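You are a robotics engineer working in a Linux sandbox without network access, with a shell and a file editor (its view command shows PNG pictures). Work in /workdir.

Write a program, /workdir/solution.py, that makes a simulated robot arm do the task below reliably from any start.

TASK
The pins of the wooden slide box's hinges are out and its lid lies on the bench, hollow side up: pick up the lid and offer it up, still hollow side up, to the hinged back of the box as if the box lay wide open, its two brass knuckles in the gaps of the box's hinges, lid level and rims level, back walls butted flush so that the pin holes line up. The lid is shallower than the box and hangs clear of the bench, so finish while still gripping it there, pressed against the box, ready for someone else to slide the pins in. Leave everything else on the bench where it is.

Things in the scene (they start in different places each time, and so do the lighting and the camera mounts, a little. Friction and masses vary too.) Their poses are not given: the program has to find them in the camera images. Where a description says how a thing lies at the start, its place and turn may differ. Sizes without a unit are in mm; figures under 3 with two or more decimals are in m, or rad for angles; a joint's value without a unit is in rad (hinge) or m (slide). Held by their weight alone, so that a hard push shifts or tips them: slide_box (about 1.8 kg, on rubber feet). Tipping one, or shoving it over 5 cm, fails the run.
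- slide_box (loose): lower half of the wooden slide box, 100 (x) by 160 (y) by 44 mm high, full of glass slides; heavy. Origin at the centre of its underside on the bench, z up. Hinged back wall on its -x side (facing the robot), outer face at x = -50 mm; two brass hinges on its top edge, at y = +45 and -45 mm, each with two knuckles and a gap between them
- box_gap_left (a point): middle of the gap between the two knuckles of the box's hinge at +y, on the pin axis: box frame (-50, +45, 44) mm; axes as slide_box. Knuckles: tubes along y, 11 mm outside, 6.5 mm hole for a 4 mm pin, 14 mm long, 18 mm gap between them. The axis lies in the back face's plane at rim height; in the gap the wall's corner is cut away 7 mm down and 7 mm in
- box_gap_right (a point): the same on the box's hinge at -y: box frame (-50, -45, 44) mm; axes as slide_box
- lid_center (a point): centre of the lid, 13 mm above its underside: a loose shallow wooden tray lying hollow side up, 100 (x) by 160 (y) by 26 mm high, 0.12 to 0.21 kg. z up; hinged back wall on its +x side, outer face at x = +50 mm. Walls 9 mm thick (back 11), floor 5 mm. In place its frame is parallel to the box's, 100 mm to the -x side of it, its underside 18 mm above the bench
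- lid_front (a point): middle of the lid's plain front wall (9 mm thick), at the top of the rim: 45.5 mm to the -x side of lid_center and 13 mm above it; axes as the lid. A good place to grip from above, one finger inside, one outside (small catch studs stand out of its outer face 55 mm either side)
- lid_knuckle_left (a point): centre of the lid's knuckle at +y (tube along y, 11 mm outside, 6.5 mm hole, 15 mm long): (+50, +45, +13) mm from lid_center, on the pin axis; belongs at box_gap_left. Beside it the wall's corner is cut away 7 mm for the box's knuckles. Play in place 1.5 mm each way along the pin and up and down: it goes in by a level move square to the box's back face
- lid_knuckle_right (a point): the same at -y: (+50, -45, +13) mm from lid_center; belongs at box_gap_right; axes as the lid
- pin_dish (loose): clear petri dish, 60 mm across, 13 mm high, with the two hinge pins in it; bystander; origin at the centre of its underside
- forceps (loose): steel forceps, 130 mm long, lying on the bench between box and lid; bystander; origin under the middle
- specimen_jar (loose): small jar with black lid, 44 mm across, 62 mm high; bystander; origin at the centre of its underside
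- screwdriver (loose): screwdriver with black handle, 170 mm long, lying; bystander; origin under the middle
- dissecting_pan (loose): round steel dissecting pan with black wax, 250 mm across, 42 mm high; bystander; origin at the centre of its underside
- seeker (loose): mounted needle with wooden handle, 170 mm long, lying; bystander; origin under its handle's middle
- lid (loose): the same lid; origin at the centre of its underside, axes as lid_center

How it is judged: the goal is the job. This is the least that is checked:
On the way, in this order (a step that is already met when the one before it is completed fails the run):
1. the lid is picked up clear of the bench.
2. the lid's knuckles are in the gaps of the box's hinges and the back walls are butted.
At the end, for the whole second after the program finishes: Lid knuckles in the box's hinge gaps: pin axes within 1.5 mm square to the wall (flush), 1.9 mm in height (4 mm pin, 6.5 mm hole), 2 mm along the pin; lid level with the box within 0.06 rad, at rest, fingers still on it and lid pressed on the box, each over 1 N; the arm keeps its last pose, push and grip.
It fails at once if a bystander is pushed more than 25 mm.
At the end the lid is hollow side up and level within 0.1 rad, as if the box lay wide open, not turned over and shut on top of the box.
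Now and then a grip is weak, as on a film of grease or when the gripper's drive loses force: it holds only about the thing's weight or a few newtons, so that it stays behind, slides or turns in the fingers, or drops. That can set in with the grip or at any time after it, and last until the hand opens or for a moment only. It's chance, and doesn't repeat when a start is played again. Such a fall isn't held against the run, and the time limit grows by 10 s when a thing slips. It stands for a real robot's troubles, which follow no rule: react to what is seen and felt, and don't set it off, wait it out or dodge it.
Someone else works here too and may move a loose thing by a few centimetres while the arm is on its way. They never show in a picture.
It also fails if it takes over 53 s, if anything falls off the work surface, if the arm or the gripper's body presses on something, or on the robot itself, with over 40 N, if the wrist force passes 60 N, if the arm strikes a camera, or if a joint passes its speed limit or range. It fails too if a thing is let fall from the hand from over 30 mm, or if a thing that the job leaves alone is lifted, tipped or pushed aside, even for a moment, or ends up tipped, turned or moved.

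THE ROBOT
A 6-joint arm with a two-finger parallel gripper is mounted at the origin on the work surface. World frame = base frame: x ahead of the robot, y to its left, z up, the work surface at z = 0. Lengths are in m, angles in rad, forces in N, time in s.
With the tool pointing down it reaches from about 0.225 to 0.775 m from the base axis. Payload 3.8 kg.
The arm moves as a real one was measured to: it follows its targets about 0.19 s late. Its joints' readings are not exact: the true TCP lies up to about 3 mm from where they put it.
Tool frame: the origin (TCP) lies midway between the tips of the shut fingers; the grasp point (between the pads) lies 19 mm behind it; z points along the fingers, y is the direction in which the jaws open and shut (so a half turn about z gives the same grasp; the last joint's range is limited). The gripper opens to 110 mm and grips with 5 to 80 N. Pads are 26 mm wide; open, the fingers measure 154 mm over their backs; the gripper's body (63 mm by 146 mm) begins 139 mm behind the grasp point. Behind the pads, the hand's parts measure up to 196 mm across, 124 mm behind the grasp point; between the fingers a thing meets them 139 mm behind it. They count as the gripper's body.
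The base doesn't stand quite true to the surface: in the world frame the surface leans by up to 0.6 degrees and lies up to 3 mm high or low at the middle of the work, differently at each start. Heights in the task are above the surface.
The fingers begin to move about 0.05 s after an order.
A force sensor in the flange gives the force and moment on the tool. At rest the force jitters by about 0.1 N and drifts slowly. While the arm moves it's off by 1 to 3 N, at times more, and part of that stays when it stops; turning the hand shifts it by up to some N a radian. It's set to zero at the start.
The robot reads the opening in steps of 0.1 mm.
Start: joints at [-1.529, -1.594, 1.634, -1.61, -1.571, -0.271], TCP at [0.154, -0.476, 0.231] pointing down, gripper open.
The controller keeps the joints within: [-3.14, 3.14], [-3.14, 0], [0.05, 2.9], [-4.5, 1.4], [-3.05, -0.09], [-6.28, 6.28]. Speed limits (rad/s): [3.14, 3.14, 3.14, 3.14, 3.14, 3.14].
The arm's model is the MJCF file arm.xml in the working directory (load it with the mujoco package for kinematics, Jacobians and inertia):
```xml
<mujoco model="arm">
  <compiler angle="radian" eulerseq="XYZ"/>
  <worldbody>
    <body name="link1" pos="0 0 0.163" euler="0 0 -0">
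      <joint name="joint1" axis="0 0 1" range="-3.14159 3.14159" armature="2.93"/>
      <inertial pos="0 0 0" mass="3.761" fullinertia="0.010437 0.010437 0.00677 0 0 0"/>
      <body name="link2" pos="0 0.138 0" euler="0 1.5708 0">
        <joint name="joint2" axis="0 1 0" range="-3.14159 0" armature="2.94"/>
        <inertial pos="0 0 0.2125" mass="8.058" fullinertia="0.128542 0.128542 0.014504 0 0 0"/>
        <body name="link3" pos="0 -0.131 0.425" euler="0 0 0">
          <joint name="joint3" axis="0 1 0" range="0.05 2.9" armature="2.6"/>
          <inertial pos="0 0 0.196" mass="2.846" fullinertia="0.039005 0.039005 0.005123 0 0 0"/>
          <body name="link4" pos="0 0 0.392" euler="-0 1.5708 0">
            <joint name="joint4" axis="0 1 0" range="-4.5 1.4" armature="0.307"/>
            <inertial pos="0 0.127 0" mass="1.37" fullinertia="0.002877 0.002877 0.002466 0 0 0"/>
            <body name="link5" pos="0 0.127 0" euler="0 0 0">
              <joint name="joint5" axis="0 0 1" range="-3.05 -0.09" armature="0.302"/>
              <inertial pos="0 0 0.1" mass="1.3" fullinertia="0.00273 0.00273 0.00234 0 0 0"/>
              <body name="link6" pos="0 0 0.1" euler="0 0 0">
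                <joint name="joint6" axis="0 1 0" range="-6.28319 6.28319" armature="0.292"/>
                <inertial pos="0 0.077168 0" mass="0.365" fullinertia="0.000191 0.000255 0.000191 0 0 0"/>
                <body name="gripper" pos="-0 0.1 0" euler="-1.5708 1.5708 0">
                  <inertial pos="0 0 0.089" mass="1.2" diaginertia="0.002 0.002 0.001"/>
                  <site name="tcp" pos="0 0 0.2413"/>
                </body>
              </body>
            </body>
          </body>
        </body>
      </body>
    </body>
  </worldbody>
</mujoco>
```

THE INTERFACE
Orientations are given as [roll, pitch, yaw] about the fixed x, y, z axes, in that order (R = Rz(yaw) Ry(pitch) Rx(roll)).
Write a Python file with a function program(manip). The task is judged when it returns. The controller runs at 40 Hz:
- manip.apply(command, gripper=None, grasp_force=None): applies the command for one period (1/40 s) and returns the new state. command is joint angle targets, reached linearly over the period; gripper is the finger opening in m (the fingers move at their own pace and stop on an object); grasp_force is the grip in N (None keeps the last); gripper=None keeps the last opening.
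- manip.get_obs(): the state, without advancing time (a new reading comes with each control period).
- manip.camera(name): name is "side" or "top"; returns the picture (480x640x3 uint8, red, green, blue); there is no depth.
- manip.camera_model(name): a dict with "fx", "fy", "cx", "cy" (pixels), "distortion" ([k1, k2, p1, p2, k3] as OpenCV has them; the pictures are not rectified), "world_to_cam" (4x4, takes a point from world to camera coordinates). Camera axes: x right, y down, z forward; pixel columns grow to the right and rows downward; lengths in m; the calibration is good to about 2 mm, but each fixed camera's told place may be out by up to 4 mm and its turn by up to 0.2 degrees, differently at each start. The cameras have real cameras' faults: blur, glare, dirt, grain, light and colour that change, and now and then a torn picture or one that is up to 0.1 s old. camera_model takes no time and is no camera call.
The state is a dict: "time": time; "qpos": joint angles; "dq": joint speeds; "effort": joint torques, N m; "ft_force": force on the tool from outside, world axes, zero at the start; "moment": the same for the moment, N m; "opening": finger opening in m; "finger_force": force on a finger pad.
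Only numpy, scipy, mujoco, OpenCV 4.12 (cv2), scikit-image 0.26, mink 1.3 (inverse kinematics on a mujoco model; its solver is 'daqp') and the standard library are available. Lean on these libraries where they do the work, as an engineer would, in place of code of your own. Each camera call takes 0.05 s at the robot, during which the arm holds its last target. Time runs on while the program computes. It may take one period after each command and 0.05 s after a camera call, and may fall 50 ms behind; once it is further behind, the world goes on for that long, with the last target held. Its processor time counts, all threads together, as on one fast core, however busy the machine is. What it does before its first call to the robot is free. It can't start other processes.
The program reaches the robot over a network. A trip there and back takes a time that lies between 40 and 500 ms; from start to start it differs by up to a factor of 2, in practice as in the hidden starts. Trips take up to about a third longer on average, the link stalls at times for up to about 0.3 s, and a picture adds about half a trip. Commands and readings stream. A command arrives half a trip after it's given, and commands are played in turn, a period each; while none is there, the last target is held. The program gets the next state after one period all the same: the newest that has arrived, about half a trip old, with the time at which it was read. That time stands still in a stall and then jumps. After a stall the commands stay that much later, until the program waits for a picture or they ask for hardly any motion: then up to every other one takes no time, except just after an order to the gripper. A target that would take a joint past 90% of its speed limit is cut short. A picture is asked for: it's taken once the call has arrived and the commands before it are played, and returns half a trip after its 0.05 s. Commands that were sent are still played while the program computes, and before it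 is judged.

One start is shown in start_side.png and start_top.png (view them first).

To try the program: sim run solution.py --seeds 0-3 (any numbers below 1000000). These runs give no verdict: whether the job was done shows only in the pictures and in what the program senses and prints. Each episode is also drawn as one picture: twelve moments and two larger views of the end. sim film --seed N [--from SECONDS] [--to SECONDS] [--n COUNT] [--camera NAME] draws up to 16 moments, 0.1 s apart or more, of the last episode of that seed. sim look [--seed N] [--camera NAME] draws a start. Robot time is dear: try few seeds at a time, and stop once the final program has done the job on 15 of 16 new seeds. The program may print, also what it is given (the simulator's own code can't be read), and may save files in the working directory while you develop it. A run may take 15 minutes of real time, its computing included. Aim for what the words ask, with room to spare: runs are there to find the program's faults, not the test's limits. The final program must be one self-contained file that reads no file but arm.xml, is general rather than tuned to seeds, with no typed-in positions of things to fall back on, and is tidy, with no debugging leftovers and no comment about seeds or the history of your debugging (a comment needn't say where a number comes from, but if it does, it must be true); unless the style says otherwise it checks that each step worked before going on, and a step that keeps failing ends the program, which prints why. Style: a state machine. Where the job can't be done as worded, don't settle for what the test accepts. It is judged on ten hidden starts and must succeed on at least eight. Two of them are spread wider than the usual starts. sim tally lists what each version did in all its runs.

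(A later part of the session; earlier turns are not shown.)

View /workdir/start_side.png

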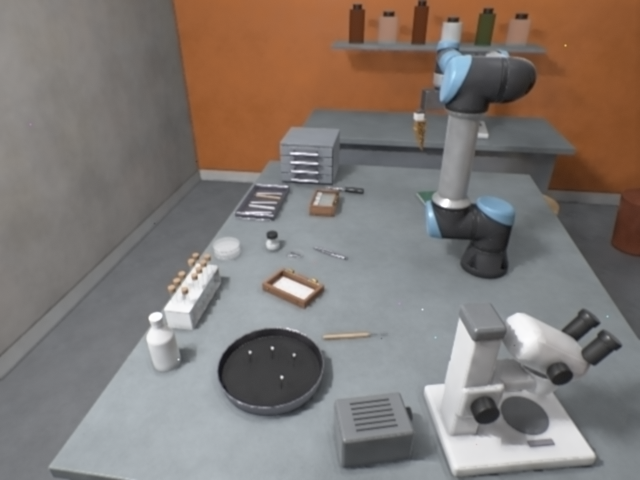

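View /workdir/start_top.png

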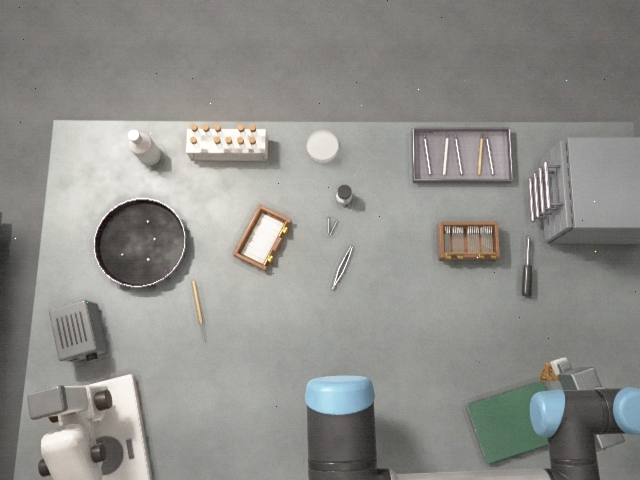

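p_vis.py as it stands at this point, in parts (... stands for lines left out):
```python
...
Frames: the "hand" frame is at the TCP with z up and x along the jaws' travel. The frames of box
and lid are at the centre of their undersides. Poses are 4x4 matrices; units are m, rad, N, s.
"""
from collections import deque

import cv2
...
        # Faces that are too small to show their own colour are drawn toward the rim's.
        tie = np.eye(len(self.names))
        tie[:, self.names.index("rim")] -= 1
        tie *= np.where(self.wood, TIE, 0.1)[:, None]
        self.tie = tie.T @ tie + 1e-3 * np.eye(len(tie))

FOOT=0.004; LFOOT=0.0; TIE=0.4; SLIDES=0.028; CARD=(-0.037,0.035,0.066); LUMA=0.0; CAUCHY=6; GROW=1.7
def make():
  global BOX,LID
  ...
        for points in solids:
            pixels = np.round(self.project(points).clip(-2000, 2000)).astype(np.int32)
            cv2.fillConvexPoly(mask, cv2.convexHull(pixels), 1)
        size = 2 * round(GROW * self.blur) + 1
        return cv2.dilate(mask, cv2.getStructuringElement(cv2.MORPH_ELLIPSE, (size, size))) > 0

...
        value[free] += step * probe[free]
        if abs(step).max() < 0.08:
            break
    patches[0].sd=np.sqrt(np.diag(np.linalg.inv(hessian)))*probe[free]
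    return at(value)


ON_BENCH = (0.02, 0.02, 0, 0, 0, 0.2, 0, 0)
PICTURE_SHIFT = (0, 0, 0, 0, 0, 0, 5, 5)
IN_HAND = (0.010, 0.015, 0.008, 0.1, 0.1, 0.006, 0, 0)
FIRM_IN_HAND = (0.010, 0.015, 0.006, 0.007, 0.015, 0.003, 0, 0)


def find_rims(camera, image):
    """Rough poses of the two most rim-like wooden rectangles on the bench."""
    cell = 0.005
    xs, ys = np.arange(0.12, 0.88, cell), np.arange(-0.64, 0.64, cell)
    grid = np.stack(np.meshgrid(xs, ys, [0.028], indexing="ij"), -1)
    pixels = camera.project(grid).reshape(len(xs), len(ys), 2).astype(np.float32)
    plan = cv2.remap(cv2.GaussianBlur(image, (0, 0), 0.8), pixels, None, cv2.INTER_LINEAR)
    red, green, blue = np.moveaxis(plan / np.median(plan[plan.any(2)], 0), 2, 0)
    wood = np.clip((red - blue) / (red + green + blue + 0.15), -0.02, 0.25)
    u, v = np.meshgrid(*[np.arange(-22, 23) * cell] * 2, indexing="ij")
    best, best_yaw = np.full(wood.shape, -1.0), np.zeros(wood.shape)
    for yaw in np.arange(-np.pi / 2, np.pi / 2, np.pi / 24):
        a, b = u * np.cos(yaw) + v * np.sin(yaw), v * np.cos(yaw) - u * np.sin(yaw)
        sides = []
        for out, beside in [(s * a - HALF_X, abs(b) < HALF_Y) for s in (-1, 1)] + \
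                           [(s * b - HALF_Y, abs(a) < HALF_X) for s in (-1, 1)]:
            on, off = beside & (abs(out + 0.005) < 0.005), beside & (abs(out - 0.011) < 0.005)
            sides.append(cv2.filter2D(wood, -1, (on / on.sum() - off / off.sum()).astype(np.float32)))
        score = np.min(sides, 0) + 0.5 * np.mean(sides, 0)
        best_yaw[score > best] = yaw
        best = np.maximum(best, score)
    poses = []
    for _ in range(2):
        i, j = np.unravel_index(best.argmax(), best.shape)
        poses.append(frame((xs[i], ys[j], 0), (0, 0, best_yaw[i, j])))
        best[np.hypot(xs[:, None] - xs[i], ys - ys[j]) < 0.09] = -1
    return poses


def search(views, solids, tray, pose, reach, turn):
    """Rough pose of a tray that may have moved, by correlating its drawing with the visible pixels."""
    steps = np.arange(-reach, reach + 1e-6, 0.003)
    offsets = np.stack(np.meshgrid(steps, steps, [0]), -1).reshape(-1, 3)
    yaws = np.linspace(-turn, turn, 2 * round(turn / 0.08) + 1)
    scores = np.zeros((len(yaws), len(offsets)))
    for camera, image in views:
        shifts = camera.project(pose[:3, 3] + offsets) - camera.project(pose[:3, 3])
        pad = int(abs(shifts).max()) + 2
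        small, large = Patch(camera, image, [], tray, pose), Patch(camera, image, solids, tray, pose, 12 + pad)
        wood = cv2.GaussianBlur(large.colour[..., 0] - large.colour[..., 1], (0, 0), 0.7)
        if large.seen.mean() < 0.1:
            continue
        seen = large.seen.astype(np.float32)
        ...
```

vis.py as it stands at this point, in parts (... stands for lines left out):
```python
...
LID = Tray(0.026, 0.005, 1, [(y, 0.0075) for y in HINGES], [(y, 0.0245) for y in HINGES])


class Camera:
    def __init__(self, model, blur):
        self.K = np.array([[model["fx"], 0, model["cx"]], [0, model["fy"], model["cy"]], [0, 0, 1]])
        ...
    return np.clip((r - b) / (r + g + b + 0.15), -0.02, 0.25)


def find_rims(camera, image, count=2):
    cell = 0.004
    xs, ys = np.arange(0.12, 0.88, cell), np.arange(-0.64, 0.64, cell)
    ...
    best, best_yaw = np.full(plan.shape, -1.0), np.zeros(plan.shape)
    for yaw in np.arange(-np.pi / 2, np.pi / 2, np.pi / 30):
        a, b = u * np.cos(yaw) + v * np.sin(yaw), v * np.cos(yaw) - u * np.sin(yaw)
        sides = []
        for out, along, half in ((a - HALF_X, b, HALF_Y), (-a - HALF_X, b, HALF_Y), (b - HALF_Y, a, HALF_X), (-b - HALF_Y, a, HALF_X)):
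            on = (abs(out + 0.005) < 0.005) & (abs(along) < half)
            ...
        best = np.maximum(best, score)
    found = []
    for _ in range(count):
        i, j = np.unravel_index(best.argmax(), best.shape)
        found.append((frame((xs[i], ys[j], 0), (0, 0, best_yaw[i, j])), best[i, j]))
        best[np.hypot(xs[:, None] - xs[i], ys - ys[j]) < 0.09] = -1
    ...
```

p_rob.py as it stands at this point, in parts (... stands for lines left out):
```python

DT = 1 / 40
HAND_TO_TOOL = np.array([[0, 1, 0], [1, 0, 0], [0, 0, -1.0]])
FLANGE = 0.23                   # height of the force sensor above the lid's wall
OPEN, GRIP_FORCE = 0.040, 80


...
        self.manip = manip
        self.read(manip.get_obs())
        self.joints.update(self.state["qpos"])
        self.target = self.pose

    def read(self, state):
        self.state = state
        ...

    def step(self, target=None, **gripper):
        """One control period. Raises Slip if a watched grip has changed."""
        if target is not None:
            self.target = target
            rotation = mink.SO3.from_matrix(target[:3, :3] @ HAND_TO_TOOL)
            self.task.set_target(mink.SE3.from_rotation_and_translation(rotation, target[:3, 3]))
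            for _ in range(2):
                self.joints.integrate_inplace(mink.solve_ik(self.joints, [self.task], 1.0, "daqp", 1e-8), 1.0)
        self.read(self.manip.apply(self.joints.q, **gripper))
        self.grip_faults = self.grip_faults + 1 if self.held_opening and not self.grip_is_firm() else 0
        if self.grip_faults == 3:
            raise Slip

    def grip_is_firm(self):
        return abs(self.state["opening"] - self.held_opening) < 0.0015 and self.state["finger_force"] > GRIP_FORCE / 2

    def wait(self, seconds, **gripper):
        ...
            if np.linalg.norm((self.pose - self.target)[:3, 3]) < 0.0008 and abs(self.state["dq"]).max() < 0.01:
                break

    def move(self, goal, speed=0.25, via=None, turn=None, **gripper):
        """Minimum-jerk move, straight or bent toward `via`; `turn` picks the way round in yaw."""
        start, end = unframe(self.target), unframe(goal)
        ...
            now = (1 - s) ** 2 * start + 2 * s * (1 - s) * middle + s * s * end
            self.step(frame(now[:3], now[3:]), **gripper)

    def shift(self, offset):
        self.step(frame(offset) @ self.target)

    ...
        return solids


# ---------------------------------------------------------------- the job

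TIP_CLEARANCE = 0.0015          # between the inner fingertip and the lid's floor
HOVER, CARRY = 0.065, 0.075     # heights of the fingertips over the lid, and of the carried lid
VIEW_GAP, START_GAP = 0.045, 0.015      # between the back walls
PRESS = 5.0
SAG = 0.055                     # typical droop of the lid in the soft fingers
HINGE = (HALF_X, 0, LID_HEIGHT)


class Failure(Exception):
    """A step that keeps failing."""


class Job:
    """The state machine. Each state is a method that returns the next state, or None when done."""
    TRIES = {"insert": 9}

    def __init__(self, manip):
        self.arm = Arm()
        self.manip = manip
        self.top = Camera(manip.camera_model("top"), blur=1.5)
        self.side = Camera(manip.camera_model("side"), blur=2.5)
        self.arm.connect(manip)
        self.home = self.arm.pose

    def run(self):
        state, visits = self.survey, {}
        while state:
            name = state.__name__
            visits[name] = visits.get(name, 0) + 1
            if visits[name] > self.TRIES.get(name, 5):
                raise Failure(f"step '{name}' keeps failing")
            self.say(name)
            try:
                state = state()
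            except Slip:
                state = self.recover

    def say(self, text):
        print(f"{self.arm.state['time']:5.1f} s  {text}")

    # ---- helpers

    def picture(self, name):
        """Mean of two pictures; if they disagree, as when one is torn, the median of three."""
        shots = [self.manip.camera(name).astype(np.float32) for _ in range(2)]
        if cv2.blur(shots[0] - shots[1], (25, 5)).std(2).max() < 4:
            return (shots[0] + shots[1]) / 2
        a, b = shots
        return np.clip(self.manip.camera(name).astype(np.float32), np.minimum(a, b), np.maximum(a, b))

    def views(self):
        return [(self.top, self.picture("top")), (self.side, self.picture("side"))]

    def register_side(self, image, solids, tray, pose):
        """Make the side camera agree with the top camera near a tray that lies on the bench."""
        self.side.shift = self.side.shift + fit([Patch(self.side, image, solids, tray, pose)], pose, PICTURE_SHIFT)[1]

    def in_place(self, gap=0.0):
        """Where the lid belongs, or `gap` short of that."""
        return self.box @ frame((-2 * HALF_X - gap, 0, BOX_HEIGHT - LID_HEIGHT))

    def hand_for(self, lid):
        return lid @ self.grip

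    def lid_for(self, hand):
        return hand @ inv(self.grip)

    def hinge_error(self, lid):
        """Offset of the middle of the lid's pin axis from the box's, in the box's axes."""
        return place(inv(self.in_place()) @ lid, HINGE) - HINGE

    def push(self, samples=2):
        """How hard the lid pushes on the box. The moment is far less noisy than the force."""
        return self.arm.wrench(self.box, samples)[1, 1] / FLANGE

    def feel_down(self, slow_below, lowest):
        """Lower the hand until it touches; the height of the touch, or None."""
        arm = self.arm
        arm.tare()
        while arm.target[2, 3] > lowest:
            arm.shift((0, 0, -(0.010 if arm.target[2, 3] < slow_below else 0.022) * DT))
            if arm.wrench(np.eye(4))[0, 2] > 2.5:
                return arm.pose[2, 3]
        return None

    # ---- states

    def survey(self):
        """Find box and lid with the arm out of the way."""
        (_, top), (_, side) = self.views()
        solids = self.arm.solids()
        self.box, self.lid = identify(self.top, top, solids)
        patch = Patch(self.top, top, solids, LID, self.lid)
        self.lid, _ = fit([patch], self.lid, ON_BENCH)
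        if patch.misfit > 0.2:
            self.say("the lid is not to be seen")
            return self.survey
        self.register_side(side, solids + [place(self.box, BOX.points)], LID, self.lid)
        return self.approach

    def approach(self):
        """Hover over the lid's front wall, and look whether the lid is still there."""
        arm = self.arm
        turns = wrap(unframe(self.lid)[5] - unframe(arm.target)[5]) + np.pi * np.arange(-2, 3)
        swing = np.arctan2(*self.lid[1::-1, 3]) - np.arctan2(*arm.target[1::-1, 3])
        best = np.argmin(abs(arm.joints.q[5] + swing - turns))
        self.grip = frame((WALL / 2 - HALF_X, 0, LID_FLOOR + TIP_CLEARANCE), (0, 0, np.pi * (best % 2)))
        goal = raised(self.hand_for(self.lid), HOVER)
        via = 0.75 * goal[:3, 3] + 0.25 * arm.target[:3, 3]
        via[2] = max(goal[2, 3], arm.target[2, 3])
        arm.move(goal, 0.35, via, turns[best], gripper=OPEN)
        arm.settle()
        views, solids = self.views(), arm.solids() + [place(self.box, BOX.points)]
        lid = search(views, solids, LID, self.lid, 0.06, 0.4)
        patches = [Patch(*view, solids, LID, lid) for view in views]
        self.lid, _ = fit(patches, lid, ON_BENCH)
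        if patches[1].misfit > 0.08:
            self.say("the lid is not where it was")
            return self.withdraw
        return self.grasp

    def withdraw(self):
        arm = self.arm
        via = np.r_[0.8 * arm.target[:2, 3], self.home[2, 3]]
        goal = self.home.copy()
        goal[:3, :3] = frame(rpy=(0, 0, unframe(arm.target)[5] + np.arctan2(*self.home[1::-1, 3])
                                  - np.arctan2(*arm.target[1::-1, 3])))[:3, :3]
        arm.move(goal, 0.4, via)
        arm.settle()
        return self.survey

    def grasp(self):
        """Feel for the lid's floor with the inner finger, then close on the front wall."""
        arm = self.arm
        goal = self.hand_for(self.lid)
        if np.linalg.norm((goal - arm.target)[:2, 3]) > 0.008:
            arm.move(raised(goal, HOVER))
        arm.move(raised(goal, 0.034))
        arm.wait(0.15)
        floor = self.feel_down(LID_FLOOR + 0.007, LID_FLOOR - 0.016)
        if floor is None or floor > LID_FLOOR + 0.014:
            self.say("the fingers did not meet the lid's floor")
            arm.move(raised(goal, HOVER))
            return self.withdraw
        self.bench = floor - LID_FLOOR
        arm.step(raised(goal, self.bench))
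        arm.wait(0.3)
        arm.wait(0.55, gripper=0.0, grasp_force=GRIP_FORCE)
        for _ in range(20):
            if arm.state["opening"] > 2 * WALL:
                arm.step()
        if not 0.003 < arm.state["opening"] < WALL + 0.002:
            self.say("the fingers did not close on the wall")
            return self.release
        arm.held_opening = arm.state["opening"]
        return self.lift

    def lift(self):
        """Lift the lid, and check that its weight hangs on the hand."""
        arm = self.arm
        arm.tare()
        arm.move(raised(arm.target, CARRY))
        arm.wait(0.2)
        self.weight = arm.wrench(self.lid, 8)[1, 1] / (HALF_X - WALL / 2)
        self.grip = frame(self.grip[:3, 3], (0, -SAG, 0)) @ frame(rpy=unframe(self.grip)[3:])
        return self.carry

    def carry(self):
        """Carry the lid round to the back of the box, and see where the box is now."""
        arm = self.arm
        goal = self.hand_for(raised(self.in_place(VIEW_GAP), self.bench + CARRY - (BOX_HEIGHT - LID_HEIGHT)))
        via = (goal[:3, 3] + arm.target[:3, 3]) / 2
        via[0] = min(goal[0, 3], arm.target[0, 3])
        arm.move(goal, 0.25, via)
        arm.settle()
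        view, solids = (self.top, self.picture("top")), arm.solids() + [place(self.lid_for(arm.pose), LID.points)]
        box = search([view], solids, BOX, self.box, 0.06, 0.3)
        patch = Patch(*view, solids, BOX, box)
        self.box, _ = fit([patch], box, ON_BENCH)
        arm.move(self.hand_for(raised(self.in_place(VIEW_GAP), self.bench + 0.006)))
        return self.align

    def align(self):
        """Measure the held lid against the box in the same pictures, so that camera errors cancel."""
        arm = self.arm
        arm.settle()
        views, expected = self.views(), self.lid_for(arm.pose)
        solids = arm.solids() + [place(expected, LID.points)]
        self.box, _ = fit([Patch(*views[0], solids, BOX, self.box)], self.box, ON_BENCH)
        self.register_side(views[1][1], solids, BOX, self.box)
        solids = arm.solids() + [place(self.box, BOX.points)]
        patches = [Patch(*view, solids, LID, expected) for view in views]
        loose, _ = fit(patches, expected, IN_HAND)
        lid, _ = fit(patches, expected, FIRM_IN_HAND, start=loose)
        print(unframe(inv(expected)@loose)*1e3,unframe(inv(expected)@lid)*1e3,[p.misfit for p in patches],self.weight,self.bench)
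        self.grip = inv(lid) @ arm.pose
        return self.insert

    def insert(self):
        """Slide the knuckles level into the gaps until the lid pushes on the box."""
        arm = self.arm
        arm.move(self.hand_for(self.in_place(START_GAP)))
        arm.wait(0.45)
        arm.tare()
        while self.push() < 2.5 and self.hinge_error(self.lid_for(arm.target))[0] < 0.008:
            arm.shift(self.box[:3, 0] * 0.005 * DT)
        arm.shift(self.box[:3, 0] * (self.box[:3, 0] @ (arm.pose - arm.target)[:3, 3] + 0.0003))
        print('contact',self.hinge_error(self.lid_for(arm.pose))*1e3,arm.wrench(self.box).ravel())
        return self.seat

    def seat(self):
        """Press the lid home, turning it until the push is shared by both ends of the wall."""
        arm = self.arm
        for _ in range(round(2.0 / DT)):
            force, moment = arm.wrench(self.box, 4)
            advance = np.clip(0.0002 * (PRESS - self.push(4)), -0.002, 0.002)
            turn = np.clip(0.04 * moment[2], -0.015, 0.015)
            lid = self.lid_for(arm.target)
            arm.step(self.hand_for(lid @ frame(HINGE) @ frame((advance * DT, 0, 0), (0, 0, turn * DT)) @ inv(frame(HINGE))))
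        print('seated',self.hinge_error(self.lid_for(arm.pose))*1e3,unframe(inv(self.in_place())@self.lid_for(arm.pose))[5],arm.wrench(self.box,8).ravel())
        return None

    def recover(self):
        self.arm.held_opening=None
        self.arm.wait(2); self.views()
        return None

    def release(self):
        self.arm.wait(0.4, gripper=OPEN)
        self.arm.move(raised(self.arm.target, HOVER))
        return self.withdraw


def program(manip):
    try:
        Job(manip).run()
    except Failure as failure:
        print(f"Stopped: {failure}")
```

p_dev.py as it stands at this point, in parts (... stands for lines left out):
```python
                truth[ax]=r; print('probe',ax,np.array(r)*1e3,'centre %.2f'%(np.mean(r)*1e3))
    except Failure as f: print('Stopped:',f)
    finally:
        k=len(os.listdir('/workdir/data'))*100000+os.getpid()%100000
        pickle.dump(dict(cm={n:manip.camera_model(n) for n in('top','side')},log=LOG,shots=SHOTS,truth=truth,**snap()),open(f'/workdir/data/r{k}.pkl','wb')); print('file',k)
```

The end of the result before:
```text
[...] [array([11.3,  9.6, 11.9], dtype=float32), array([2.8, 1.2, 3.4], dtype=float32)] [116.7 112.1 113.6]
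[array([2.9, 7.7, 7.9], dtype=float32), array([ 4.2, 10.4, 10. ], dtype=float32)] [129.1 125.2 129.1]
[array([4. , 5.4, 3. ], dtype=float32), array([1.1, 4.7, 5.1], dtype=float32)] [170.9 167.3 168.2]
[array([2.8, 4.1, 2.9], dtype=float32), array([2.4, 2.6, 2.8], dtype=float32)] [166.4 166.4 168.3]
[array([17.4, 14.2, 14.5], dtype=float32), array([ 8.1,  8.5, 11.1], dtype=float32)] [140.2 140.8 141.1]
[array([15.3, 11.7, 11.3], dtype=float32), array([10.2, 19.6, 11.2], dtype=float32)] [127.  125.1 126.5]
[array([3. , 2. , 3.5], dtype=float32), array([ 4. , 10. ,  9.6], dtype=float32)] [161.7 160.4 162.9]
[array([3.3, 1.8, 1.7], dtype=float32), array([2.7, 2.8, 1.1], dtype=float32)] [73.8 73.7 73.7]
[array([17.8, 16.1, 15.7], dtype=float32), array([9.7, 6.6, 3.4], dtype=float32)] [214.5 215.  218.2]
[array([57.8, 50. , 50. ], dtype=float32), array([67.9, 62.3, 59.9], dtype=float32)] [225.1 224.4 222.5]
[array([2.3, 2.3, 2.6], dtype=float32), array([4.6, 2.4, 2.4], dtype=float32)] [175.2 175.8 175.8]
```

```bash
cd /workdir; python - <<'E'
s=open('p_vis.py').read()
a=s.index("FOOT=0.004;"); b=s.index("class Camera:")
s=s[:a]+'''
SLIDES = 0.030      # height at which the box's contents are drawn
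BOX = Tray(BOX_HEIGHT, foot=0.004, floor=SLIDES, back=-1,
           contents=[rect(xs, ys, SLIDES) for xs in ((-0.039, -0.02), (-0.02, 0.017), (0.017, 0.038))
                     for ys in ((-0.066, -0.045), (-0.045, 0), (0, 0.045), (0.045, 0.066))],
           knuckles=[(-0.023, -0.009), (0.009, 0.023)], notch_half=0.009)
LID = Tray(LID_HEIGHT, foot=0.0, floor=LID_FLOOR, back=1,
           contents=[rect((-0.037, 0.035), (-0.066, 0.066), LID_FLOOR)],
           knuckles=[(-0.0075, 0.0075)], notch_half=0.0245)


'''+s[b:]
s=s.replace("self.wood, TIE,","self.wood, 0.4,").replace("round(GROW * self.blur) + 1","round(1 + 1.4 * self.blur) + 1").replace("CAUCHY","6")
s=s.replace("    patches[0].sd=np.sqrt(np.diag(np.linalg.inv(hessian)))*probe[free]\n","")
a=s.index("ON_BENCH = "); b=s.index("def find_rims")
s=s[:a]+'''ON_BENCH = (0.02, 0.02, 0, 0, 0, 0.2, 0, 0)
PICTURE_SHIFT = (0, 0, 0, 0, 0, 0, 5, 5)
SLIPPED_IN_HAND = (0.010, 0.015, 0.010, 0.1, 0.03, 0.01, 0, 0)
FIRM_IN_HAND = (0.010, 0.015, 0.006, 0.007, 0.008, 0.007, 0, 0)

CELL = 0.005
PLAN_X, PLAN_Y = np.meshgrid(np.arange(0.12, 0.88, CELL), np.arange(-0.64, 0.64, CELL), indexing="ij")


def plan_view(camera, image, height):
    """The picture resampled on a grid over the arm's reach."""
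    pixels = camera.project(np.dstack([PLAN_X, PLAN_Y, np.full(PLAN_X.shape, height)]))
    return cv2.remap(cv2.GaussianBlur(image, (0, 0), 0.8), pixels.reshape(*PLAN_X.shape, 2).astype(np.float32),
                     None, cv2.INTER_LINEAR, borderMode=cv2.BORDER_REPLICATE)


def kernel_axes(yaw, radius):
    """Coordinates, along a turned tray's axes, of the cells of a filter kernel for the plan view."""
    u, v = np.meshgrid(*[np.arange(-radius, radius + 1) * CELL] * 2, indexing="ij")
    return u * np.cos(yaw) + v * np.sin(yaw), v * np.cos(yaw) - u * np.sin(yaw)


def footprint(pose, margin):
    """The cells of the plan view within `margin` of a tray."""
    x, y, _ = np.moveaxis(place(inv(pose), np.dstack([PLAN_X, PLAN_Y, 0 * PLAN_X])), 2, 0)
    return (abs(x) < HALF_X + margin) & (abs(y) < HALF_Y + margin)


def find_clutter(camera, image):
    """The cells of the plan view that show anything but plain bench."""
    grey = plan_view(camera, image, 0.0).mean(2)
    detail = abs(cv2.GaussianBlur(grey, (0, 0), 0.7) / (cv2.GaussianBlur(grey, (0, 0), 2.5) + 1e-3) - 1)
    return detail > max(0.035, 5 * np.median(detail))


def clear_spot(clutter, pose):
    """The nearest place where the lid, turned as in `pose`, lies clear of the clutter."""
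    yaw = unframe(pose)[5]
    a, b = kernel_axes(yaw, 30)
    room = (a > -HALF_X - 0.04) & (a < HALF_X + 0.025) & (abs(b) < HALF_Y + 0.025)
    cost = 0.02 * cv2.filter2D(np.float32(clutter), -1, np.float32(room))
    cost += np.hypot(PLAN_X - pose[0, 3], PLAN_Y - pose[1, 3])
    cost[(PLAN_X < 0.25) | (abs(np.hypot(PLAN_X, PLAN_Y) - 0.5) > 0.17)] = np.inf
    return frame((PLAN_X.flat[cost.argmin()], PLAN_Y.flat[cost.argmin()], 0), (0, 0, yaw))


'''+s[b:]
a=s.index("    cell = 0.005"); b=s.index("        sides = []")
s=s[:a]+'''    plan = plan_view(camera, image, LID_HEIGHT)
    red, green, blue = np.moveaxis(plan / (np.median(plan, (0, 1)) + 1), 2, 0)
    wood = np.clip((red - blue) / (red + green + blue + 0.15), -0.02, 0.25)
    best, best_yaw = np.full(wood.shape, -1.0), np.zeros(wood.shape)
    for yaw in np.arange(-np.pi / 2, np.pi / 2, np.pi / 24):
        a, b = kernel_axes(yaw, 22)
'''+s[b:]
a=s.index("        i, j = np.unravel_index(best.argmax()"); b=s.index("    return poses")
s=s[:a]+'''        peak = best.argmax()
        poses.append(frame((PLAN_X.flat[peak], PLAN_Y.flat[peak], 0), (0, 0, best_yaw.flat[peak])))
        best[footprint(poses[-1], 0.035)] = -1
'''+s[b:]
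open('p_vis.py','w').write(s)

s=open('p_rob.py').read()
s=s.replace('''FLANGE = 0.23                   # height of the force sensor above the lid's wall
OPEN, GRIP_FORCE = 0.040, 80''','''OPEN, GRIP_FORCE = 0.046, 80''')
s=s.replace("        self.target = self.pose\n","        self.target = self.previous = self.pose\n")
s=s.replace('''        if target is not None:
            self.target = target''','''        self.previous = self.target
        if target is not None:
            self.target = target''')
a=s.index("    def move(self"); b=s.index("    def shift(")
s=s[:a]+'''    def wrist_turn(self, goal, turn):
        """How far the last joint turns on the way to `goal`, if the hand turns by `turn`."""
        return np.arctan2(goal[1, 3], goal[0, 3]) - np.arctan2(self.target[1, 3], self.target[0, 3]) - turn

    def turn_to(self, goal, period=2 * np.pi):
        """The least turn to the yaw of `goal`, give or take `period`, that the last joint's range allows."""
        turns = wrap(unframe(goal)[5] - unframe(self.target)[5]) + period * np.arange(-2, 3)
        return min((turn for turn in turns if abs(self.joints.q[5] + self.wrist_turn(goal, turn)) < 5.8),
                   key=lambda turn: abs(self.wrist_turn(goal, turn)))

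    def move(self, goal, speed=0.25, via=None, **gripper):
        """Minimum-jerk move, straight or bent toward the point `via`."""
        start, end, turn = unframe(self.target), unframe(goal), self.turn_to(goal)
        end[5] = start[5] + turn
        middle = (start + end) / 2
        if via is not None:
            middle[:3] = via
        length = np.linalg.norm((middle - start)[:3]) + np.linalg.norm((end - middle)[:3])
        seconds = max(length / speed, abs(self.wrist_turn(goal, turn)) / 1.15, 2.6 * np.sqrt(length), 0.15)
        for u in np.linspace(0, 1, round(seconds / DT) + 1)[1:]:
            s = u ** 3 * (10 - 15 * u + 6 * u * u)
            now = (1 - s) ** 2 * start + 2 * s * (1 - s) * middle + s * s * end
            self.step(frame(now[:3], now[3:]), **gripper)

    def brake(self):
        """Bring an interrupted move to a smooth stop."""
        last = unframe(inv(self.previous) @ self.target)
        for share in np.linspace(0.9, 0, 8):
            self.step(self.target @ frame(share * last[:3], share * last[3:]))

'''+s[b:]
s=s[:s.index("# ---------------------------------------------------------------- the job")]+'''# ---------------------------------------------------------------- the job

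HINGE = np.array([HALF_X, 0, LID_HEIGHT])       # middle of the pin axis in the lid's frame
GRIP_POINT = (WALL / 2 - HALF_X, 0, LID_FLOOR + 0.0015)     # the fingertips, just off the lid's floor
SENSOR_BEHIND, SENSOR_ABOVE = 0.0955, 0.322     # the point that moments refer to, from HINGE
SAG = 0.013                             # typical droop of the lid in the fingers
HOVER, CARRY = 0.065, 0.075             # how far the hand rises to pass over the things on the bench
VIEW_GAP, START_GAP = 0.045, 0.0135     # between the back walls, for measuring and for starting in
FLUSH_GAP = 0.002                       # the most that the measured gap can be with the walls butted
PRESS, MAX_LEAD = 5.0, 0.0011
SIDE_TRIMS = (0, 0.0022, -0.0022, 0.0044, -0.0044)
HEIGHT_TRIMS = (0, -0.004, 0.004)


class Failure(Exception):
    """A step that keeps failing."""


def deadband(value, width):
    return value - np.clip(value, -width, width)


class Job:
    """The state machine. Each state is a method that returns the next state, or None when done.

    survey > approach > grasp > lift > carry > inspect > align > insert > seat > centre > hold
    A blocked insertion is tried again; a slip leads through recover, set_down and release.
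    """

    def __init__(self, arm, manip):
        self.arm, self.manip = arm, manip
        self.top = Camera(manip.camera_model("top"), blur=1.15)
        self.side = Camera(manip.camera_model("side"), blur=2.5)
        self.home = arm.pose
        self.box = self.lid = None      # their poses on the bench
        self.clutter = None             # plan view of everything else on the bench
        self.bench = 0.0                # the bench's height, as felt
        self.grip = None                # the hand's pose in the lid's frame
        self.aligned = False            # whether this grip has been measured for insertion
        self.side_tries = self.height_tries = 0
        self.lead = self.droop = 0.0    # see comply

    def run(self):
        state, visits = self.survey, Counter()
        while state:
            name = state.__name__
            visits[name] += 1
            if visits[name] > (10 if name == "insert" else 5):
                raise Failure(f"the step '{name}' keeps failing")
            self.say(name)
            try:
                state = state()
            except Slip:
                self.say("the grip gave way")
                state = self.recover

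    def say(self, text):
        print(f"{self.arm.state['time']:5.1f} s  {text}")

    # ---- where things are

    def in_place(self, gap=0.0):
        """Where the lid belongs, or `gap` short of that."""
        return self.box @ frame((-2 * HALF_X - gap, 0, BOX_HEIGHT - LID_HEIGHT))

    def over_bench(self, lid, height):
        """The hand's pose that holds the lid level at `height`, at the place and yaw of `lid`."""
        x, y, _, _, _, yaw = unframe(lid)
        return frame((x, y, self.bench + height), (0, 0, yaw)) @ self.grip

    def held_lid(self):
        return self.arm.pose @ inv(self.grip)

    def hinge_offset(self):
        """Offset of the lid's pin axis from the box's, in the box's axes."""
        return place(inv(self.in_place()) @ self.held_lid(), HINGE) - HINGE

    # ---- looking

    def picture(self, name, count):
        """The median of several pictures, which is rid of a torn one."""
        return np.median([self.manip.camera(name) for _ in range(count)], 0).astype(np.float32)

    def views(self, count):
        return [(self.top, self.picture("top", count)), (self.side, self.picture("side", count))]

    def register_side(self, image, solids, tray, pose):
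        """Make the side camera agree with the top camera near a tray that lies on the bench."""
        self.side.shift += fit([Patch(self.side, image, solids, tray, pose)], pose, PICTURE_SHIFT)[1]

    def measure(self, count):
        """Measure the box and the held lid in the same pictures, so that camera errors cancel.

        Returns the hand's pose in the lid's frame, or None if the lid is not seen as it should be.
        """
        self.arm.settle()
        views, expected = self.views(count), self.held_lid()
        solids = self.arm.solids() + [place(expected, LID.points)]
        box = search(views[:1], solids, BOX, self.box, 0.06, 0.3)
        patch = Patch(*views[0], solids, BOX, box)
        box, _ = fit([patch], box, ON_BENCH)
        if patch.misfit > 0.3:
            return None
        self.box = box
        self.register_side(views[1][1], solids, BOX, box)
        solids = self.arm.solids() + [place(box, BOX.points)]
        rough = search(views, solids, LID, expected, 0.024, 0)
        patches = [Patch(*view, solids, LID, rough) for view in views]
        gripped = self.arm.pose @ inv(self.nominal_grip(SAG))
        lid, _ = fit(patches, gripped, SLIPPED_IN_HAND, start=rough)
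        if abs(unframe(inv(gripped) @ lid)[3]) < 0.07:
            lid, _ = fit(patches, gripped, FIRM_IN_HAND, start=lid)
        _, _, drop, roll, pitch, _ = unframe(inv(gripped) @ lid)
        if patches[1].misfit > 0.12 or abs(drop + self.bench) > 0.014 or abs(roll) > 0.15 or abs(pitch) > 0.08:
            return None
        return inv(lid) @ self.arm.pose

    def nominal_grip(self, sag):
        """The hand's pose in the lid's frame, keeping the half turn that it has now."""
        return frame(GRIP_POINT, (0, -sag, 0)) @ frame(rpy=(0, 0, 0 if self.grip[0, 0] > 0 else np.pi))

    # ---- feeling

    def feel_down(self, expected):
        """Lower the hand until it touches; the height of the touch, or None."""
        arm = self.arm
        arm.wait(0.15)
        arm.tare()
        while arm.target[2, 3] > expected - 0.016:
            arm.shift((0, 0, -(0.010 if arm.target[2, 3] < expected + 0.006 else 0.022) * DT))
            if arm.wrench(np.eye(4))[0, 2] > 2.5:
                return arm.pose[2, 3]
        return None

    def contact(self):
        """What the box does to the lid at HINGE: push, sideways and upward force, roll and yaw torque.

        The level forces are taken from the moments, which are far less noisy.
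        """
        force, moment = self.arm.wrench(self.box, 4)
        push = (moment[1] + SENSOR_BEHIND * force[2]) / SENSOR_ABOVE
        side = moment[0] / SENSOR_ABOVE
        return push, side, force[2], moment[0] - SENSOR_ABOVE * force[1], moment[2] - SENSOR_BEHIND * side

    def lag(self):
        """How far the hand's target is ahead of the hand, toward the box."""
        return self.box[:3, 0] @ (self.arm.target - self.arm.pose)[:3, 3]

    def comply(self, give=True):
        """One period of pressing on the box, giving way to whatever else the lid feels.

        The target is kept a small lead ahead of the measured hand (beyond its droop at rest).
        That makes a slow advance while the lid is free and a bounded push once it is not,
        whatever the delay.
        """
        push, side, up, roll, yaw = self.contact()
        self.lead = np.clip(self.lead + 0.00025 * (PRESS - push) * DT, 0.0001, MAX_LEAD)
        rates = give * DT * np.array([
            0, np.clip(0.0005 * deadband(side, 0.25), -0.002, 0.002),
            np.clip(0.003 * deadband(up, 0.6), -0.004, 0.004),
            np.clip(0.1 * deadband(roll, 0.3), -0.03, 0.03), 0, np.clip(0.05 * deadband(yaw, 0.04), -0.02, 0.02)])
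        rates[0] = self.lead + self.droop - self.lag()
        pivot = frame(HINGE)
        self.arm.step(self.arm.target @ inv(self.grip) @ pivot @ frame(rates[:3], rates[3:]) @ inv(pivot) @ self.grip)
        return push, yaw

    def back_off(self, gap):
        """Pull the lid straight back from the box, if it is nearer than `gap`."""
        offset = self.hinge_offset()
        if -gap < offset[0] < 0.02 and abs(offset[1]) < HALF_Y:
            self.arm.move(frame(-self.box[:3, 0] * (gap + offset[0] + self.lag())) @ self.arm.target)

    # ---- states

    def survey(self):
        """Find box and lid with the arm out of the way."""
        top, solids = self.picture("top", 3), self.arm.solids()
        self.box, lid = identify(self.top, top, solids)
        solids.append(place(self.box, BOX.points))
        patch = Patch(self.top, top, solids, LID, lid)
        self.lid, _ = fit([patch], lid, ON_BENCH)
        if patch.misfit > 0.2:
            self.say("no lid lying hollow side up is to be seen")
            return self.survey
        self.register_side(self.picture("side", 1), solids, LID, self.lid)
        self.clutter = find_clutter(self.top, top) & ~footprint(self.lid, 0.02)
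        return self.approach

    def approach(self):
        """Hover over the lid's front wall, and look whether the lid is still there."""
        arm = self.arm
        turn = arm.turn_to(self.lid @ frame(GRIP_POINT), np.pi)
        self.grip = frame(GRIP_POINT, (0, 0, unframe(arm.target)[5] + turn - unframe(self.lid)[5]))
        goal = self.over_bench(self.lid, HOVER)
        via = 0.75 * goal[:3, 3] + 0.25 * arm.target[:3, 3]
        via[2] = max(goal[2, 3], arm.target[2, 3])
        arm.move(goal, 0.35, via, gripper=OPEN)
        arm.settle()
        solids = arm.solids() + [place(self.box, BOX.points)]
        for count in (1, 3):
            views = self.views(count)
            lid = search(views, solids, LID, self.lid, 0.06, 0.4)
            patches = [Patch(*view, solids, LID, lid) for view in views]
            lid, _ = fit(patches, lid, ON_BENCH)
            if patches[1].misfit < 0.06:
                self.lid = lid
                return self.grasp
        self.say("the lid is not where it was")
        return self.withdraw

    def grasp(self):
        """Feel for the lid's floor with the inner finger, then close on the front wall."""
        arm = self.arm
        if np.linalg.norm((self.over_bench(self.lid, HOVER) - arm.target)[:3, 3]) > 0.008:
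            arm.move(self.over_bench(self.lid, HOVER))
        arm.move(self.over_bench(self.lid, 0.030))
        floor = self.feel_down(self.bench + LID_FLOOR)
        if floor is None:
            self.say("the fingers did not meet the lid's floor")
            return self.release
        self.bench = floor - LID_FLOOR
        arm.step(self.over_bench(self.lid, 0))
        arm.wait(0.3)
        arm.wait(0.5, gripper=0.0, grasp_force=GRIP_FORCE)
        for _ in range(20):
            if arm.state["opening"] > WALL or arm.state["finger_force"] < 0.9 * GRIP_FORCE:
                arm.step()
        arm.wait(0.05)
        if not 0.003 < arm.state["opening"] < WALL or arm.state["finger_force"] < GRIP_FORCE / 2:
            self.say("the fingers have no firm hold of the wall")
            return self.release
        arm.held_opening = arm.state["opening"]
        self.aligned, self.side_tries, self.height_tries = False, 0, 0
        return self.lift

    def lift(self):
        """Lift the lid. If it stays behind, the fingers shut and the watch on the grip notices."""
        arm = self.arm
        if (footprint(self.lid, 0.008) & footprint(self.box, 0.008)).any():
            away = (self.lid - self.box)[:3, 3]
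            arm.move(frame(0.02 * away / np.linalg.norm(away) + (0, 0, 0.004)) @ arm.target)
        arm.move(raised(arm.target, CARRY))
        self.grip = self.nominal_grip(SAG)
        return self.carry

    def carry(self):
        """Carry the lid round to the back of the box, on a path that bends toward the robot."""
        arm = self.arm
        goal = self.over_bench(self.in_place(VIEW_GAP), CARRY)
        via = (goal[:3, 3] + arm.target[:3, 3]) / 2
        via[0] = min(goal[0, 3], arm.target[0, 3])
        arm.move(goal, 0.25, via)
        return self.inspect

    def inspect(self):
        """Before coming down, see where the box is now and how the lid sits in the fingers."""
        grip = self.measure(1)
        if grip is None:
            grip = self.measure(3)
        if grip is None:
            self.say("the lid does not sit well in the fingers")
            return self.set_down
        self.grip = grip
        goal = raised(self.in_place(VIEW_GAP), 0.008) @ self.grip
        self.arm.move(goal, via=np.r_[goal[:2, 3], (goal[2, 3] + self.arm.target[2, 3]) / 2])
        return self.align

    def align(self):
        """Measure the lid against the box at nearly its final height."""
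        self.back_off(VIEW_GAP - 0.005)
        grip = self.measure(3)
        if grip is None:
            self.say("the lid does not sit well in the fingers")
            return self.set_down
        crept = np.linalg.norm(place(inv(grip), HINGE) - place(inv(self.grip), HINGE))
        if self.aligned and crept > 0.004:
            self.say("the lid has slid in the fingers")
            return self.set_down
        self.grip, self.aligned = grip, True
        return self.insert

    def insert(self):
        """Slide the knuckles level into the gaps until the walls butt."""
        arm = self.arm
        trim = (0, SIDE_TRIMS[self.side_tries % len(SIDE_TRIMS)], HEIGHT_TRIMS[self.height_tries % len(HEIGHT_TRIMS)])
        arm.move(self.in_place(START_GAP) @ frame(trim) @ self.grip)
        arm.settle()
        arm.wait(0.25)
        arm.tare()
        self.lead, self.droop = MAX_LEAD, self.lag()
        gaps = deque([-self.hinge_offset()[0]], maxlen=round(1.2 / DT))
        for _ in range(round(10 / DT)):
            meshed = gaps[-1] < 0.007
            push, _ = self.comply(give=meshed)
            gaps.append(-self.hinge_offset()[0])
            stuck = len(gaps) == gaps.maxlen and gaps[0] - gaps[-1] < 0.0003
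            if push > 3 and abs(gaps[-1]) < FLUSH_GAP:
                return self.seat
            if not meshed and (push > 3.5 or stuck):
                self.say("knuckle meets knuckle")
                self.side_tries += 1
                self.back_off(START_GAP)
                return self.insert if self.side_tries % 3 else self.align
            if stuck or gaps[-1] < -0.005:
                break
        self.say(f"the walls did not butt (gap {1000 * gaps[-1]:.1f} mm)")
        self.height_tries += 1
        return self.align

    def seat(self):
        """Press the lid home, turning it until both ends of the wall share the push."""
        for _ in range(round(3.0 / DT)):
            push, yaw = self.comply()
            if push > 3 and abs(yaw) < 0.025 * push:
                return self.centre
        self.say("the lid does not lie flat against the box")
        return self.align

    def centre(self):
        """Feel for both ends of the knuckles' play in height, which proves the mesh, and go midway."""
        arm = self.arm
        self.back_off(0.0007 - self.hinge_offset()[0])
        arm.wait(0.5)
        start, ends = arm.target[2, 3], []
        for sign in (1, -1):
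            while -sign * arm.wrench(self.box, 4)[0, 2] < 1.3:
                if sign * (arm.target[2, 3] - start) > 0.007:
                    self.say("the knuckles are not held by their notches")
                    return self.set_down
                arm.shift((0, 0, sign * 0.0035 * DT))
            ends.append(arm.pose[2, 3])
            arm.shift((0, 0, ends[-1] - arm.target[2, 3] - sign * 0.0005))
        arm.move(raised(arm.target, np.mean(ends) - arm.target[2, 3]))
        arm.wait(0.2)
        self.say(f"play in height {1000 * (ends[0] - ends[1]):.1f} mm")
        return self.hold

    def hold(self):
        """Press again, and check that the lid rests flush with a steady push."""
        for _ in range(round(1.3 / DT)):
            self.comply(give=False)
        self.arm.wait(0.5)
        push, _, up, _, yaw = self.contact()
        gap = -self.hinge_offset()[0]
        if abs(gap) > FLUSH_GAP + 0.001:
            return self.align
        if not 0.6 * PRESS < push < 2 * PRESS or abs(yaw) > 0.06 * push:
            return self.seat
        self.say(f"done: the lid is pressed on the box with {push:.1f} N")
        return None

    def recover(self):
        """After a slip: go on if the grip is as it was, else put the lid down or look for it."""
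        arm = self.arm
        opening, arm.held_opening = arm.held_opening, None
        arm.brake()
        arm.wait(0.3)
        if arm.state["opening"] < 0.002:
            self.say("the hand is empty")
            return self.release
        if not arm.grips_firmly(opening):
            return self.set_down
        arm.held_opening, self.aligned = opening, False
        self.back_off(VIEW_GAP)
        arm.move(self.over_bench(arm.target @ inv(self.grip), CARRY))
        return self.carry

    def set_down(self):
        """Put the lid on a clear piece of bench, for a fresh grip."""
        arm = self.arm
        arm.held_opening = None
        self.back_off(0.03)
        self.grip = self.nominal_grip(0)
        lid = arm.target @ inv(self.grip)
        spot = clear_spot(self.clutter | footprint(self.box, 0), lid)
        if np.linalg.norm((spot - lid)[:2, 3]) > 0.015:
            arm.move(self.over_bench(lid, CARRY))
            if arm.state["opening"] > 0.002:
                arm.move(self.over_bench(spot, CARRY))
            lid = spot
        if arm.state["opening"] < 0.002:
            return self.release
        arm.move(self.over_bench(lid, min(0.03, max(arm.target[2, 3] - self.bench - GRIP_POINT[2], 0))))
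        touch = self.feel_down(self.bench + GRIP_POINT[2])
        if touch is not None:
            arm.shift((0, 0, touch - arm.target[2, 3]))
        self.lid = frame((*lid[:2, 3], 0), (0, 0, unframe(lid)[5]))
        return self.release

    def release(self):
        """Open and rise. Grip again from here if the lid should still be under the hand."""
        arm = self.arm
        arm.held_opening = None
        arm.wait(0.3, gripper=OPEN)
        under_hand = arm.target @ inv(self.grip)
        arm.move(raised(arm.target, max(self.bench + GRIP_POINT[2] + HOVER - arm.target[2, 3], 0)))
        return self.approach if np.linalg.norm((under_hand - self.lid)[:2, 3]) < 0.03 else self.withdraw

    def withdraw(self):
        """Take the arm out of the cameras' view of the bench."""
        arm = self.arm
        yaw = unframe(arm.target)[5] + arm.wrist_turn(self.home, 0)
        arm.move(frame(self.home[:3, 3], (0, 0, yaw)), 0.4, np.r_[arm.target[:2, 3], self.home[2, 3]])
        arm.settle()
        return self.survey


def program(manip):
    arm = Arm()
    arm.connect(manip)
    try:
        Job(arm, manip).run()
    except Failure as failure:
        print(f"Stopped: {failure}")
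'''
s=s.replace('''self.grip_faults + 1 if self.held_opening and not self.grip_is_firm() else 0''','''self.grip_faults + 1 if self.held_opening and not self.grips_firmly(self.held_opening) else 0''')
s=s.replace('''def grip_is_firm(self):
        return abs(self.state["opening"] - self.held_opening)''','''def grips_firmly(self, opening):
        return abs(self.state["opening"] - opening)''')
open('p_rob.py','w').write(s)
s=open('p_vis.py').read().replace("import deque","import Counter, deque"); open('p_vis.py','w').write(s)
E
cat > p_dev.py <<'E'


# ---- development only: logging
import pickle, os
np.set_printoptions(precision=2,suppress=True,linewidth=200)
def setup(job,arm,tag): pass
def program(manip):
    LOG=[];SHOTS=[];tag=['']
    arm=Arm(); arm.connect(manip); job=Job(arm,manip)
    say0,read0,pic0,meas0=job.say,arm.read,job.picture,job.measure
    def snap(): return {k:np.copy(getattr(job,k)) for k in('box','lid','grip','bench') if getattr(job,k) is not None}
    def say(t):
        if ' ' not in t: tag[0]=t
        if t in('seat','centre','hold') or t.startswith(('done','knuckle','the walls')): t+='  %s %s'%(job.hinge_offset()*1e3,np.array(job.contact()))+' tilt %s'%(unframe(inv(job.in_place())@job.held_lid())[3:]*1e3)
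        if t not in('grasp','lift','carry','approach','inspect','align'): say0(t)
    def read(s): read0(s); LOG.append((tag[0],arm.target.copy(),arm.pose,dict(s)))
    def pic(n,c):
        im=pic0(n,c); SHOTS.append(dict(tag=tag[0],cam=n,im=im.astype(np.uint8),state=dict(arm.state),pose=arm.pose,solids=arm.solids(),shift=job.side.shift.copy(),**snap())); return im
    def meas(c):
        g=meas0(c); say0('%s %s'%(tag[0],None if g is None else unframe(job.nominal_grip(SAG)@inv(g))*1e3)); return g
    job.say,arm.read,job.picture,job.measure=say,read,pic,meas
    setup(job,arm,tag)
    try: job.run()
    except Failure as f: print('Stopped:',f)
    finally:
        k=len(os.listdir('/workdir/data'))*100000+os.getpid()%100000
        pickle.dump(dict(cm={n:manip.camera_model(n) for n in('top','side')},log=LOG,shots=SHOTS,**snap()),open(f'/workdir/data/r{k}.pkl','wb')); print('file',k)
E
cat p_vis.py p_rob.py p_dev.py > dev.py; sim run dev.py --seeds 8-15 | grep -v drawn
```

```text
seed 8: ran (25.86 s, 1.02 s of it while the program computed)
  peaks (forces smoothed over 0.04 s; joint_speed as a share of its limit): {'wrist_N': 12.45, 'joint_speed': 0.67}; upsets: ['lid was moved 16 mm at 3.0 s']
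  printed:
      0.0 s  survey
     11.3 s  inspect [-0.77  0.4   2.22 -7.45 18.81 12.46]
     12.9 s  align [-0.24  0.59  3.26 -4.26  4.62 11.85]
     12.9 s  insert
     19.4 s  seat  [-0.31 -0.03 -0.69] [ 4.19 -0.59  1.06 -0.05  0.11] tilt [-0.23  1.59  0.12]
     19.4 s  centre  [-0.27 -0.02 -0.78] [ 5.58 -0.68  1.7  -0.05  0.12] tilt [-0.26  1.95  0.16]
     22.7 s  play in height 3.6 mm
     22.7 s  hold  [-1.13 -0.03 -0.4 ] [ 0.08 -0.    0.07  0.01  0.  ] tilt [-0.04  0.33  0.48]
     24.5 s  done: the lid is pressed on the box with 6.5 N  [ 0.55  0.06 -0.28] [ 6.5  -0.03  1.05  0.14  0.03] tilt [-0.11  2.48  0.69]
    file 2724956
seed 9: ran (52.1 s, 1.52 s of it while the program computed)
  peaks (forces smoothed over 0.04 s; joint_speed as a share of its limit): {'wrist_N': 11.83, 'joint_speed': 0.52}; upsets: ['lid was moved 22 mm at 3.2 s']
  printed:
      0.0 s  survey
     11.6 s  the grip gave way
     11.6 s  recover
     12.1 s  the hand is empty
     12.1 s  release
     12.6 s  withdraw
     14.9 s  survey
     23.9 s  inspect [ 6.14 -0.52  1.92 -7.16  5.27  3.45]
     24.5 s  the grip gave way
     24.5 s  recover
     25.0 s  set_down
     28.2 s  release
     35.7 s  inspect [ 5.81  1.46  2.54 -8.06  6.98  5.56]
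     37.6 s  align [  6.33   1.46   3.16 -10.11   0.75   2.16]
     37.6 s  insert
     44.3 s  seat  [-0.02  0.18 -0.44] [ 3.73  0.84  0.55  0.07 -0.17] tilt [ 0.58  1.46 -0.27]
     44.4 s  centre  [ 0.05  0.17 -0.55] [ 5.86  0.71  1.21  0.05 -0.1 ] tilt [ 0.55  1.98 -0.52]
     48.9 s  play in height 5.4 mm
     48.9 s  hold  [-0.82  0.16  0.82] [-0.02  0.01 -0.17  0.1   0.  ] tilt [ 0.3   0.4  -1.75]
     50.7 s  done: the lid is pressed on the box with 6.8 N  [1.05 0.17 1.67] [ 6.79 -0.09  1.08  0.02  0.03] tilt [ 0.46  2.32 -1.95]
    file 3124955
seed 10: ran (25.3 s, 1.21 s of it while the program computed)
  peaks (forces smoothed over 0.04 s; joint_speed as a share of its limit): {'wrist_N': 17.0, 'joint_speed': 0.4}
  printed:
      0.0 s  survey
     10.3 s  inspect [-0.95  0.55  1.75  7.13  0.29  7.8 ]
     12.2 s  align [-1.48  0.74  3.38  8.25 -4.03  8.98]
     12.2 s  insert
     18.4 s  seat  [-1.38  0.07  1.71] [ 3.76  0.3   1.42  0.12 -0.07] tilt [-0.04  1.37  0.18]
     18.4 s  centre  [-1.37  0.07  1.68] [ 4.33  0.24  1.58  0.12 -0.06] tilt [-0.06  1.5   0.18]
     22.1 s  play in height 4.2 mm
     22.1 s  hold  [-2.25 -0.03  2.44] [ 0.07  0.01  0.19  0.22 -0.01] tilt [-0.13  0.44 -0.2 ]
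     23.9 s  done: the lid is pressed on the box with 5.9 N  [-1.12  0.09  2.78] [ 5.89  0.24  0.91  0.07 -0.05] tilt [-0.2   2.36  0.08]
    file 2624954
seed 11: ran (26.19 s, 1.42 s of it while the program computed)
  peaks (forces smoothed over 0.04 s; joint_speed as a share of its limit): {'wrist_N': 11.01, 'joint_speed': 0.36}
  printed:
      0.0 s  survey
     11.0 s  inspect [-7.14  5.48  4.47  1.65  4.58 -2.66]
     12.7 s  align [-7.17  2.63  1.48 -2.21 -5.46 -6.08]
     12.7 s  insert
     19.0 s  seat  [-0.52 -0.02 -1.47] [ 3.5   0.59  0.01 -0.09 -0.21] tilt [-0.31  1.58  0.09]
     20.2 s  centre  [ 0.84 -0.03 -1.84] [ 6.24 -0.76  0.04  0.02 -0.12] tilt [ -0.92   2.52 -12.26]
     23.0 s  play in height 4.3 mm
     23.0 s  hold  [-0.04  0.02 -3.99] [ 0.12 -0.27  0.26  0.03  0.  ] tilt [ -0.39   0.43 -15.09]
     24.8 s  done: the lid is pressed on the box with 6.1 N  [ 0.95  0.12 -3.71] [ 6.09  0.55 -0.11  0.05 -0.16] tilt [ -0.48   2.39 -14.67]
    file 2524958
seed 12: ran (25.09 s, 0.98 s of it while the program computed)
  peaks (forces smoothed over 0.04 s; joint_speed as a share of its limit): {'wrist_N': 9.08, 'joint_speed': 0.69}
  printed:
      0.0 s  survey
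     11.3 s  inspect [ 1.62  1.98 -2.14 -1.57  6.07 10.79]
     13.0 s  align [ 0.99  2.32 -1.6  -0.04  7.88  9.53]
     13.0 s  insert
     19.2 s  seat  [-0.21  0.14 -1.67] [ 4.03  0.29  0.55 -0.23 -0.08] tilt [0.43 1.78 2.36]
     19.3 s  centre  [-0.19  0.13 -1.7 ] [ 4.78  0.29  0.83 -0.23 -0.08] tilt [0.43 1.92 2.38]
     21.9 s  play in height 3.5 mm
     21.9 s  hold  [-1.02  0.03 -3.  ] [ 0.06 -0.09  0.13 -0.15  0.03] tilt [0.12 0.27 2.46]
     23.7 s  done: the lid is pressed on the box with 6.6 N  [ 0.7   0.07 -2.94] [ 6.61 -0.32  0.84 -0.07 -0.01] tilt [0.24 2.34 2.3 ]
    file 2827314
seed 13: ran (27.99 s, 0.8 s of it while the program computed)
  peaks (forces smoothed over 0.04 s; joint_speed as a share of its limit): {'wrist_N': 20.33, 'joint_speed': 0.51}; upsets: ['lid was moved 32 mm at 3.1 s']
  printed:
      0.0 s  survey
     12.2 s  inspect [3.23 9.19 2.06 1.86 4.73 4.25]
     14.0 s  align [ 3.9   8.85  2.06 -0.63  5.34  7.49]
     14.0 s  insert
     21.2 s  seat  [-0.39  0.07 -0.47] [ 4.39 -0.08  1.08  0.12 -0.01] tilt [ 0.19  1.66 -0.04]
     21.2 s  centre  [-0.37  0.07 -0.51] [ 5.06 -0.1   1.26  0.11 -0.  ] tilt [ 0.19  1.83 -0.04]
     24.8 s  play in height 4.3 mm
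     24.8 s  hold  [-1.08 -0.01 -3.64] [ 1.2   0.21  3.26 -0.01 -0.02] tilt [-0.09 -0.13  0.04]
     26.6 s  done: the lid is pressed on the box with 6.1 N  [-0.18  0.05 -0.94] [ 6.13 -0.55  1.18  0.04  0.04] tilt [ 0.14  2.19 -0.08]
    file 3027317
seed 14: ran (24.41 s, 1.16 s of it while the program computed)
  peaks (forces smoothed over 0.04 s; joint_speed as a share of its limit): {'wrist_N': 10.11, 'joint_speed': 0.48}
  printed:
      0.0 s  survey
     10.9 s  inspect [  0.55   3.43   0.29 -10.98  -2.32   8.06]
     12.5 s  align [  0.83   2.9   -1.67 -11.24  -3.96  12.53]
     12.5 s  insert
     18.7 s  seat  [ 0.14  0.15 -2.11] [ 4.22  0.81  0.53  0.01 -0.17] tilt [0.8  1.47 3.31]
     18.9 s  centre  [ 0.2   0.09 -2.36] [ 7.47  1.17  1.71  0.02 -0.17] tilt [0.8  2.18 3.07]
     21.2 s  play in height 2.7 mm
     21.2 s  hold  [-0.61  0.14 -3.03] [ 0.16  0.02  0.49 -0.1  -0.01] tilt [0.35 0.23 2.27]
     23.0 s  done: the lid is pressed on the box with 4.5 N  [ 0.03  0.12 -2.85] [ 4.52  0.42  1.07 -0.08 -0.1 ] tilt [0.59 1.41 1.93]
    file 2927320
seed 15: ran (44.69 s, 3.69 s of it while the program computed)
  peaks (forces smoothed over 0.04 s; joint_speed as a share of its limit): {'wrist_N': 3.09, 'joint_speed': 0.36}
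  printed:
      0.0 s  survey
      3.8 s  the lid is not where it was
      3.8 s  withdraw
      8.8 s  survey
     12.7 s  the lid is not where it was
     12.7 s  withdraw
     17.3 s  survey
     21.2 s  the lid is not where it was
     21.2 s  withdraw
     25.9 s  survey
     29.9 s  the lid is not where it was
     29.9 s  withdraw
     34.7 s  survey
     38.5 s  the lid is not where it was
     38.5 s  withdraw
    Stopped: the step 'survey' keeps failing
    file 3230657
8 run
```

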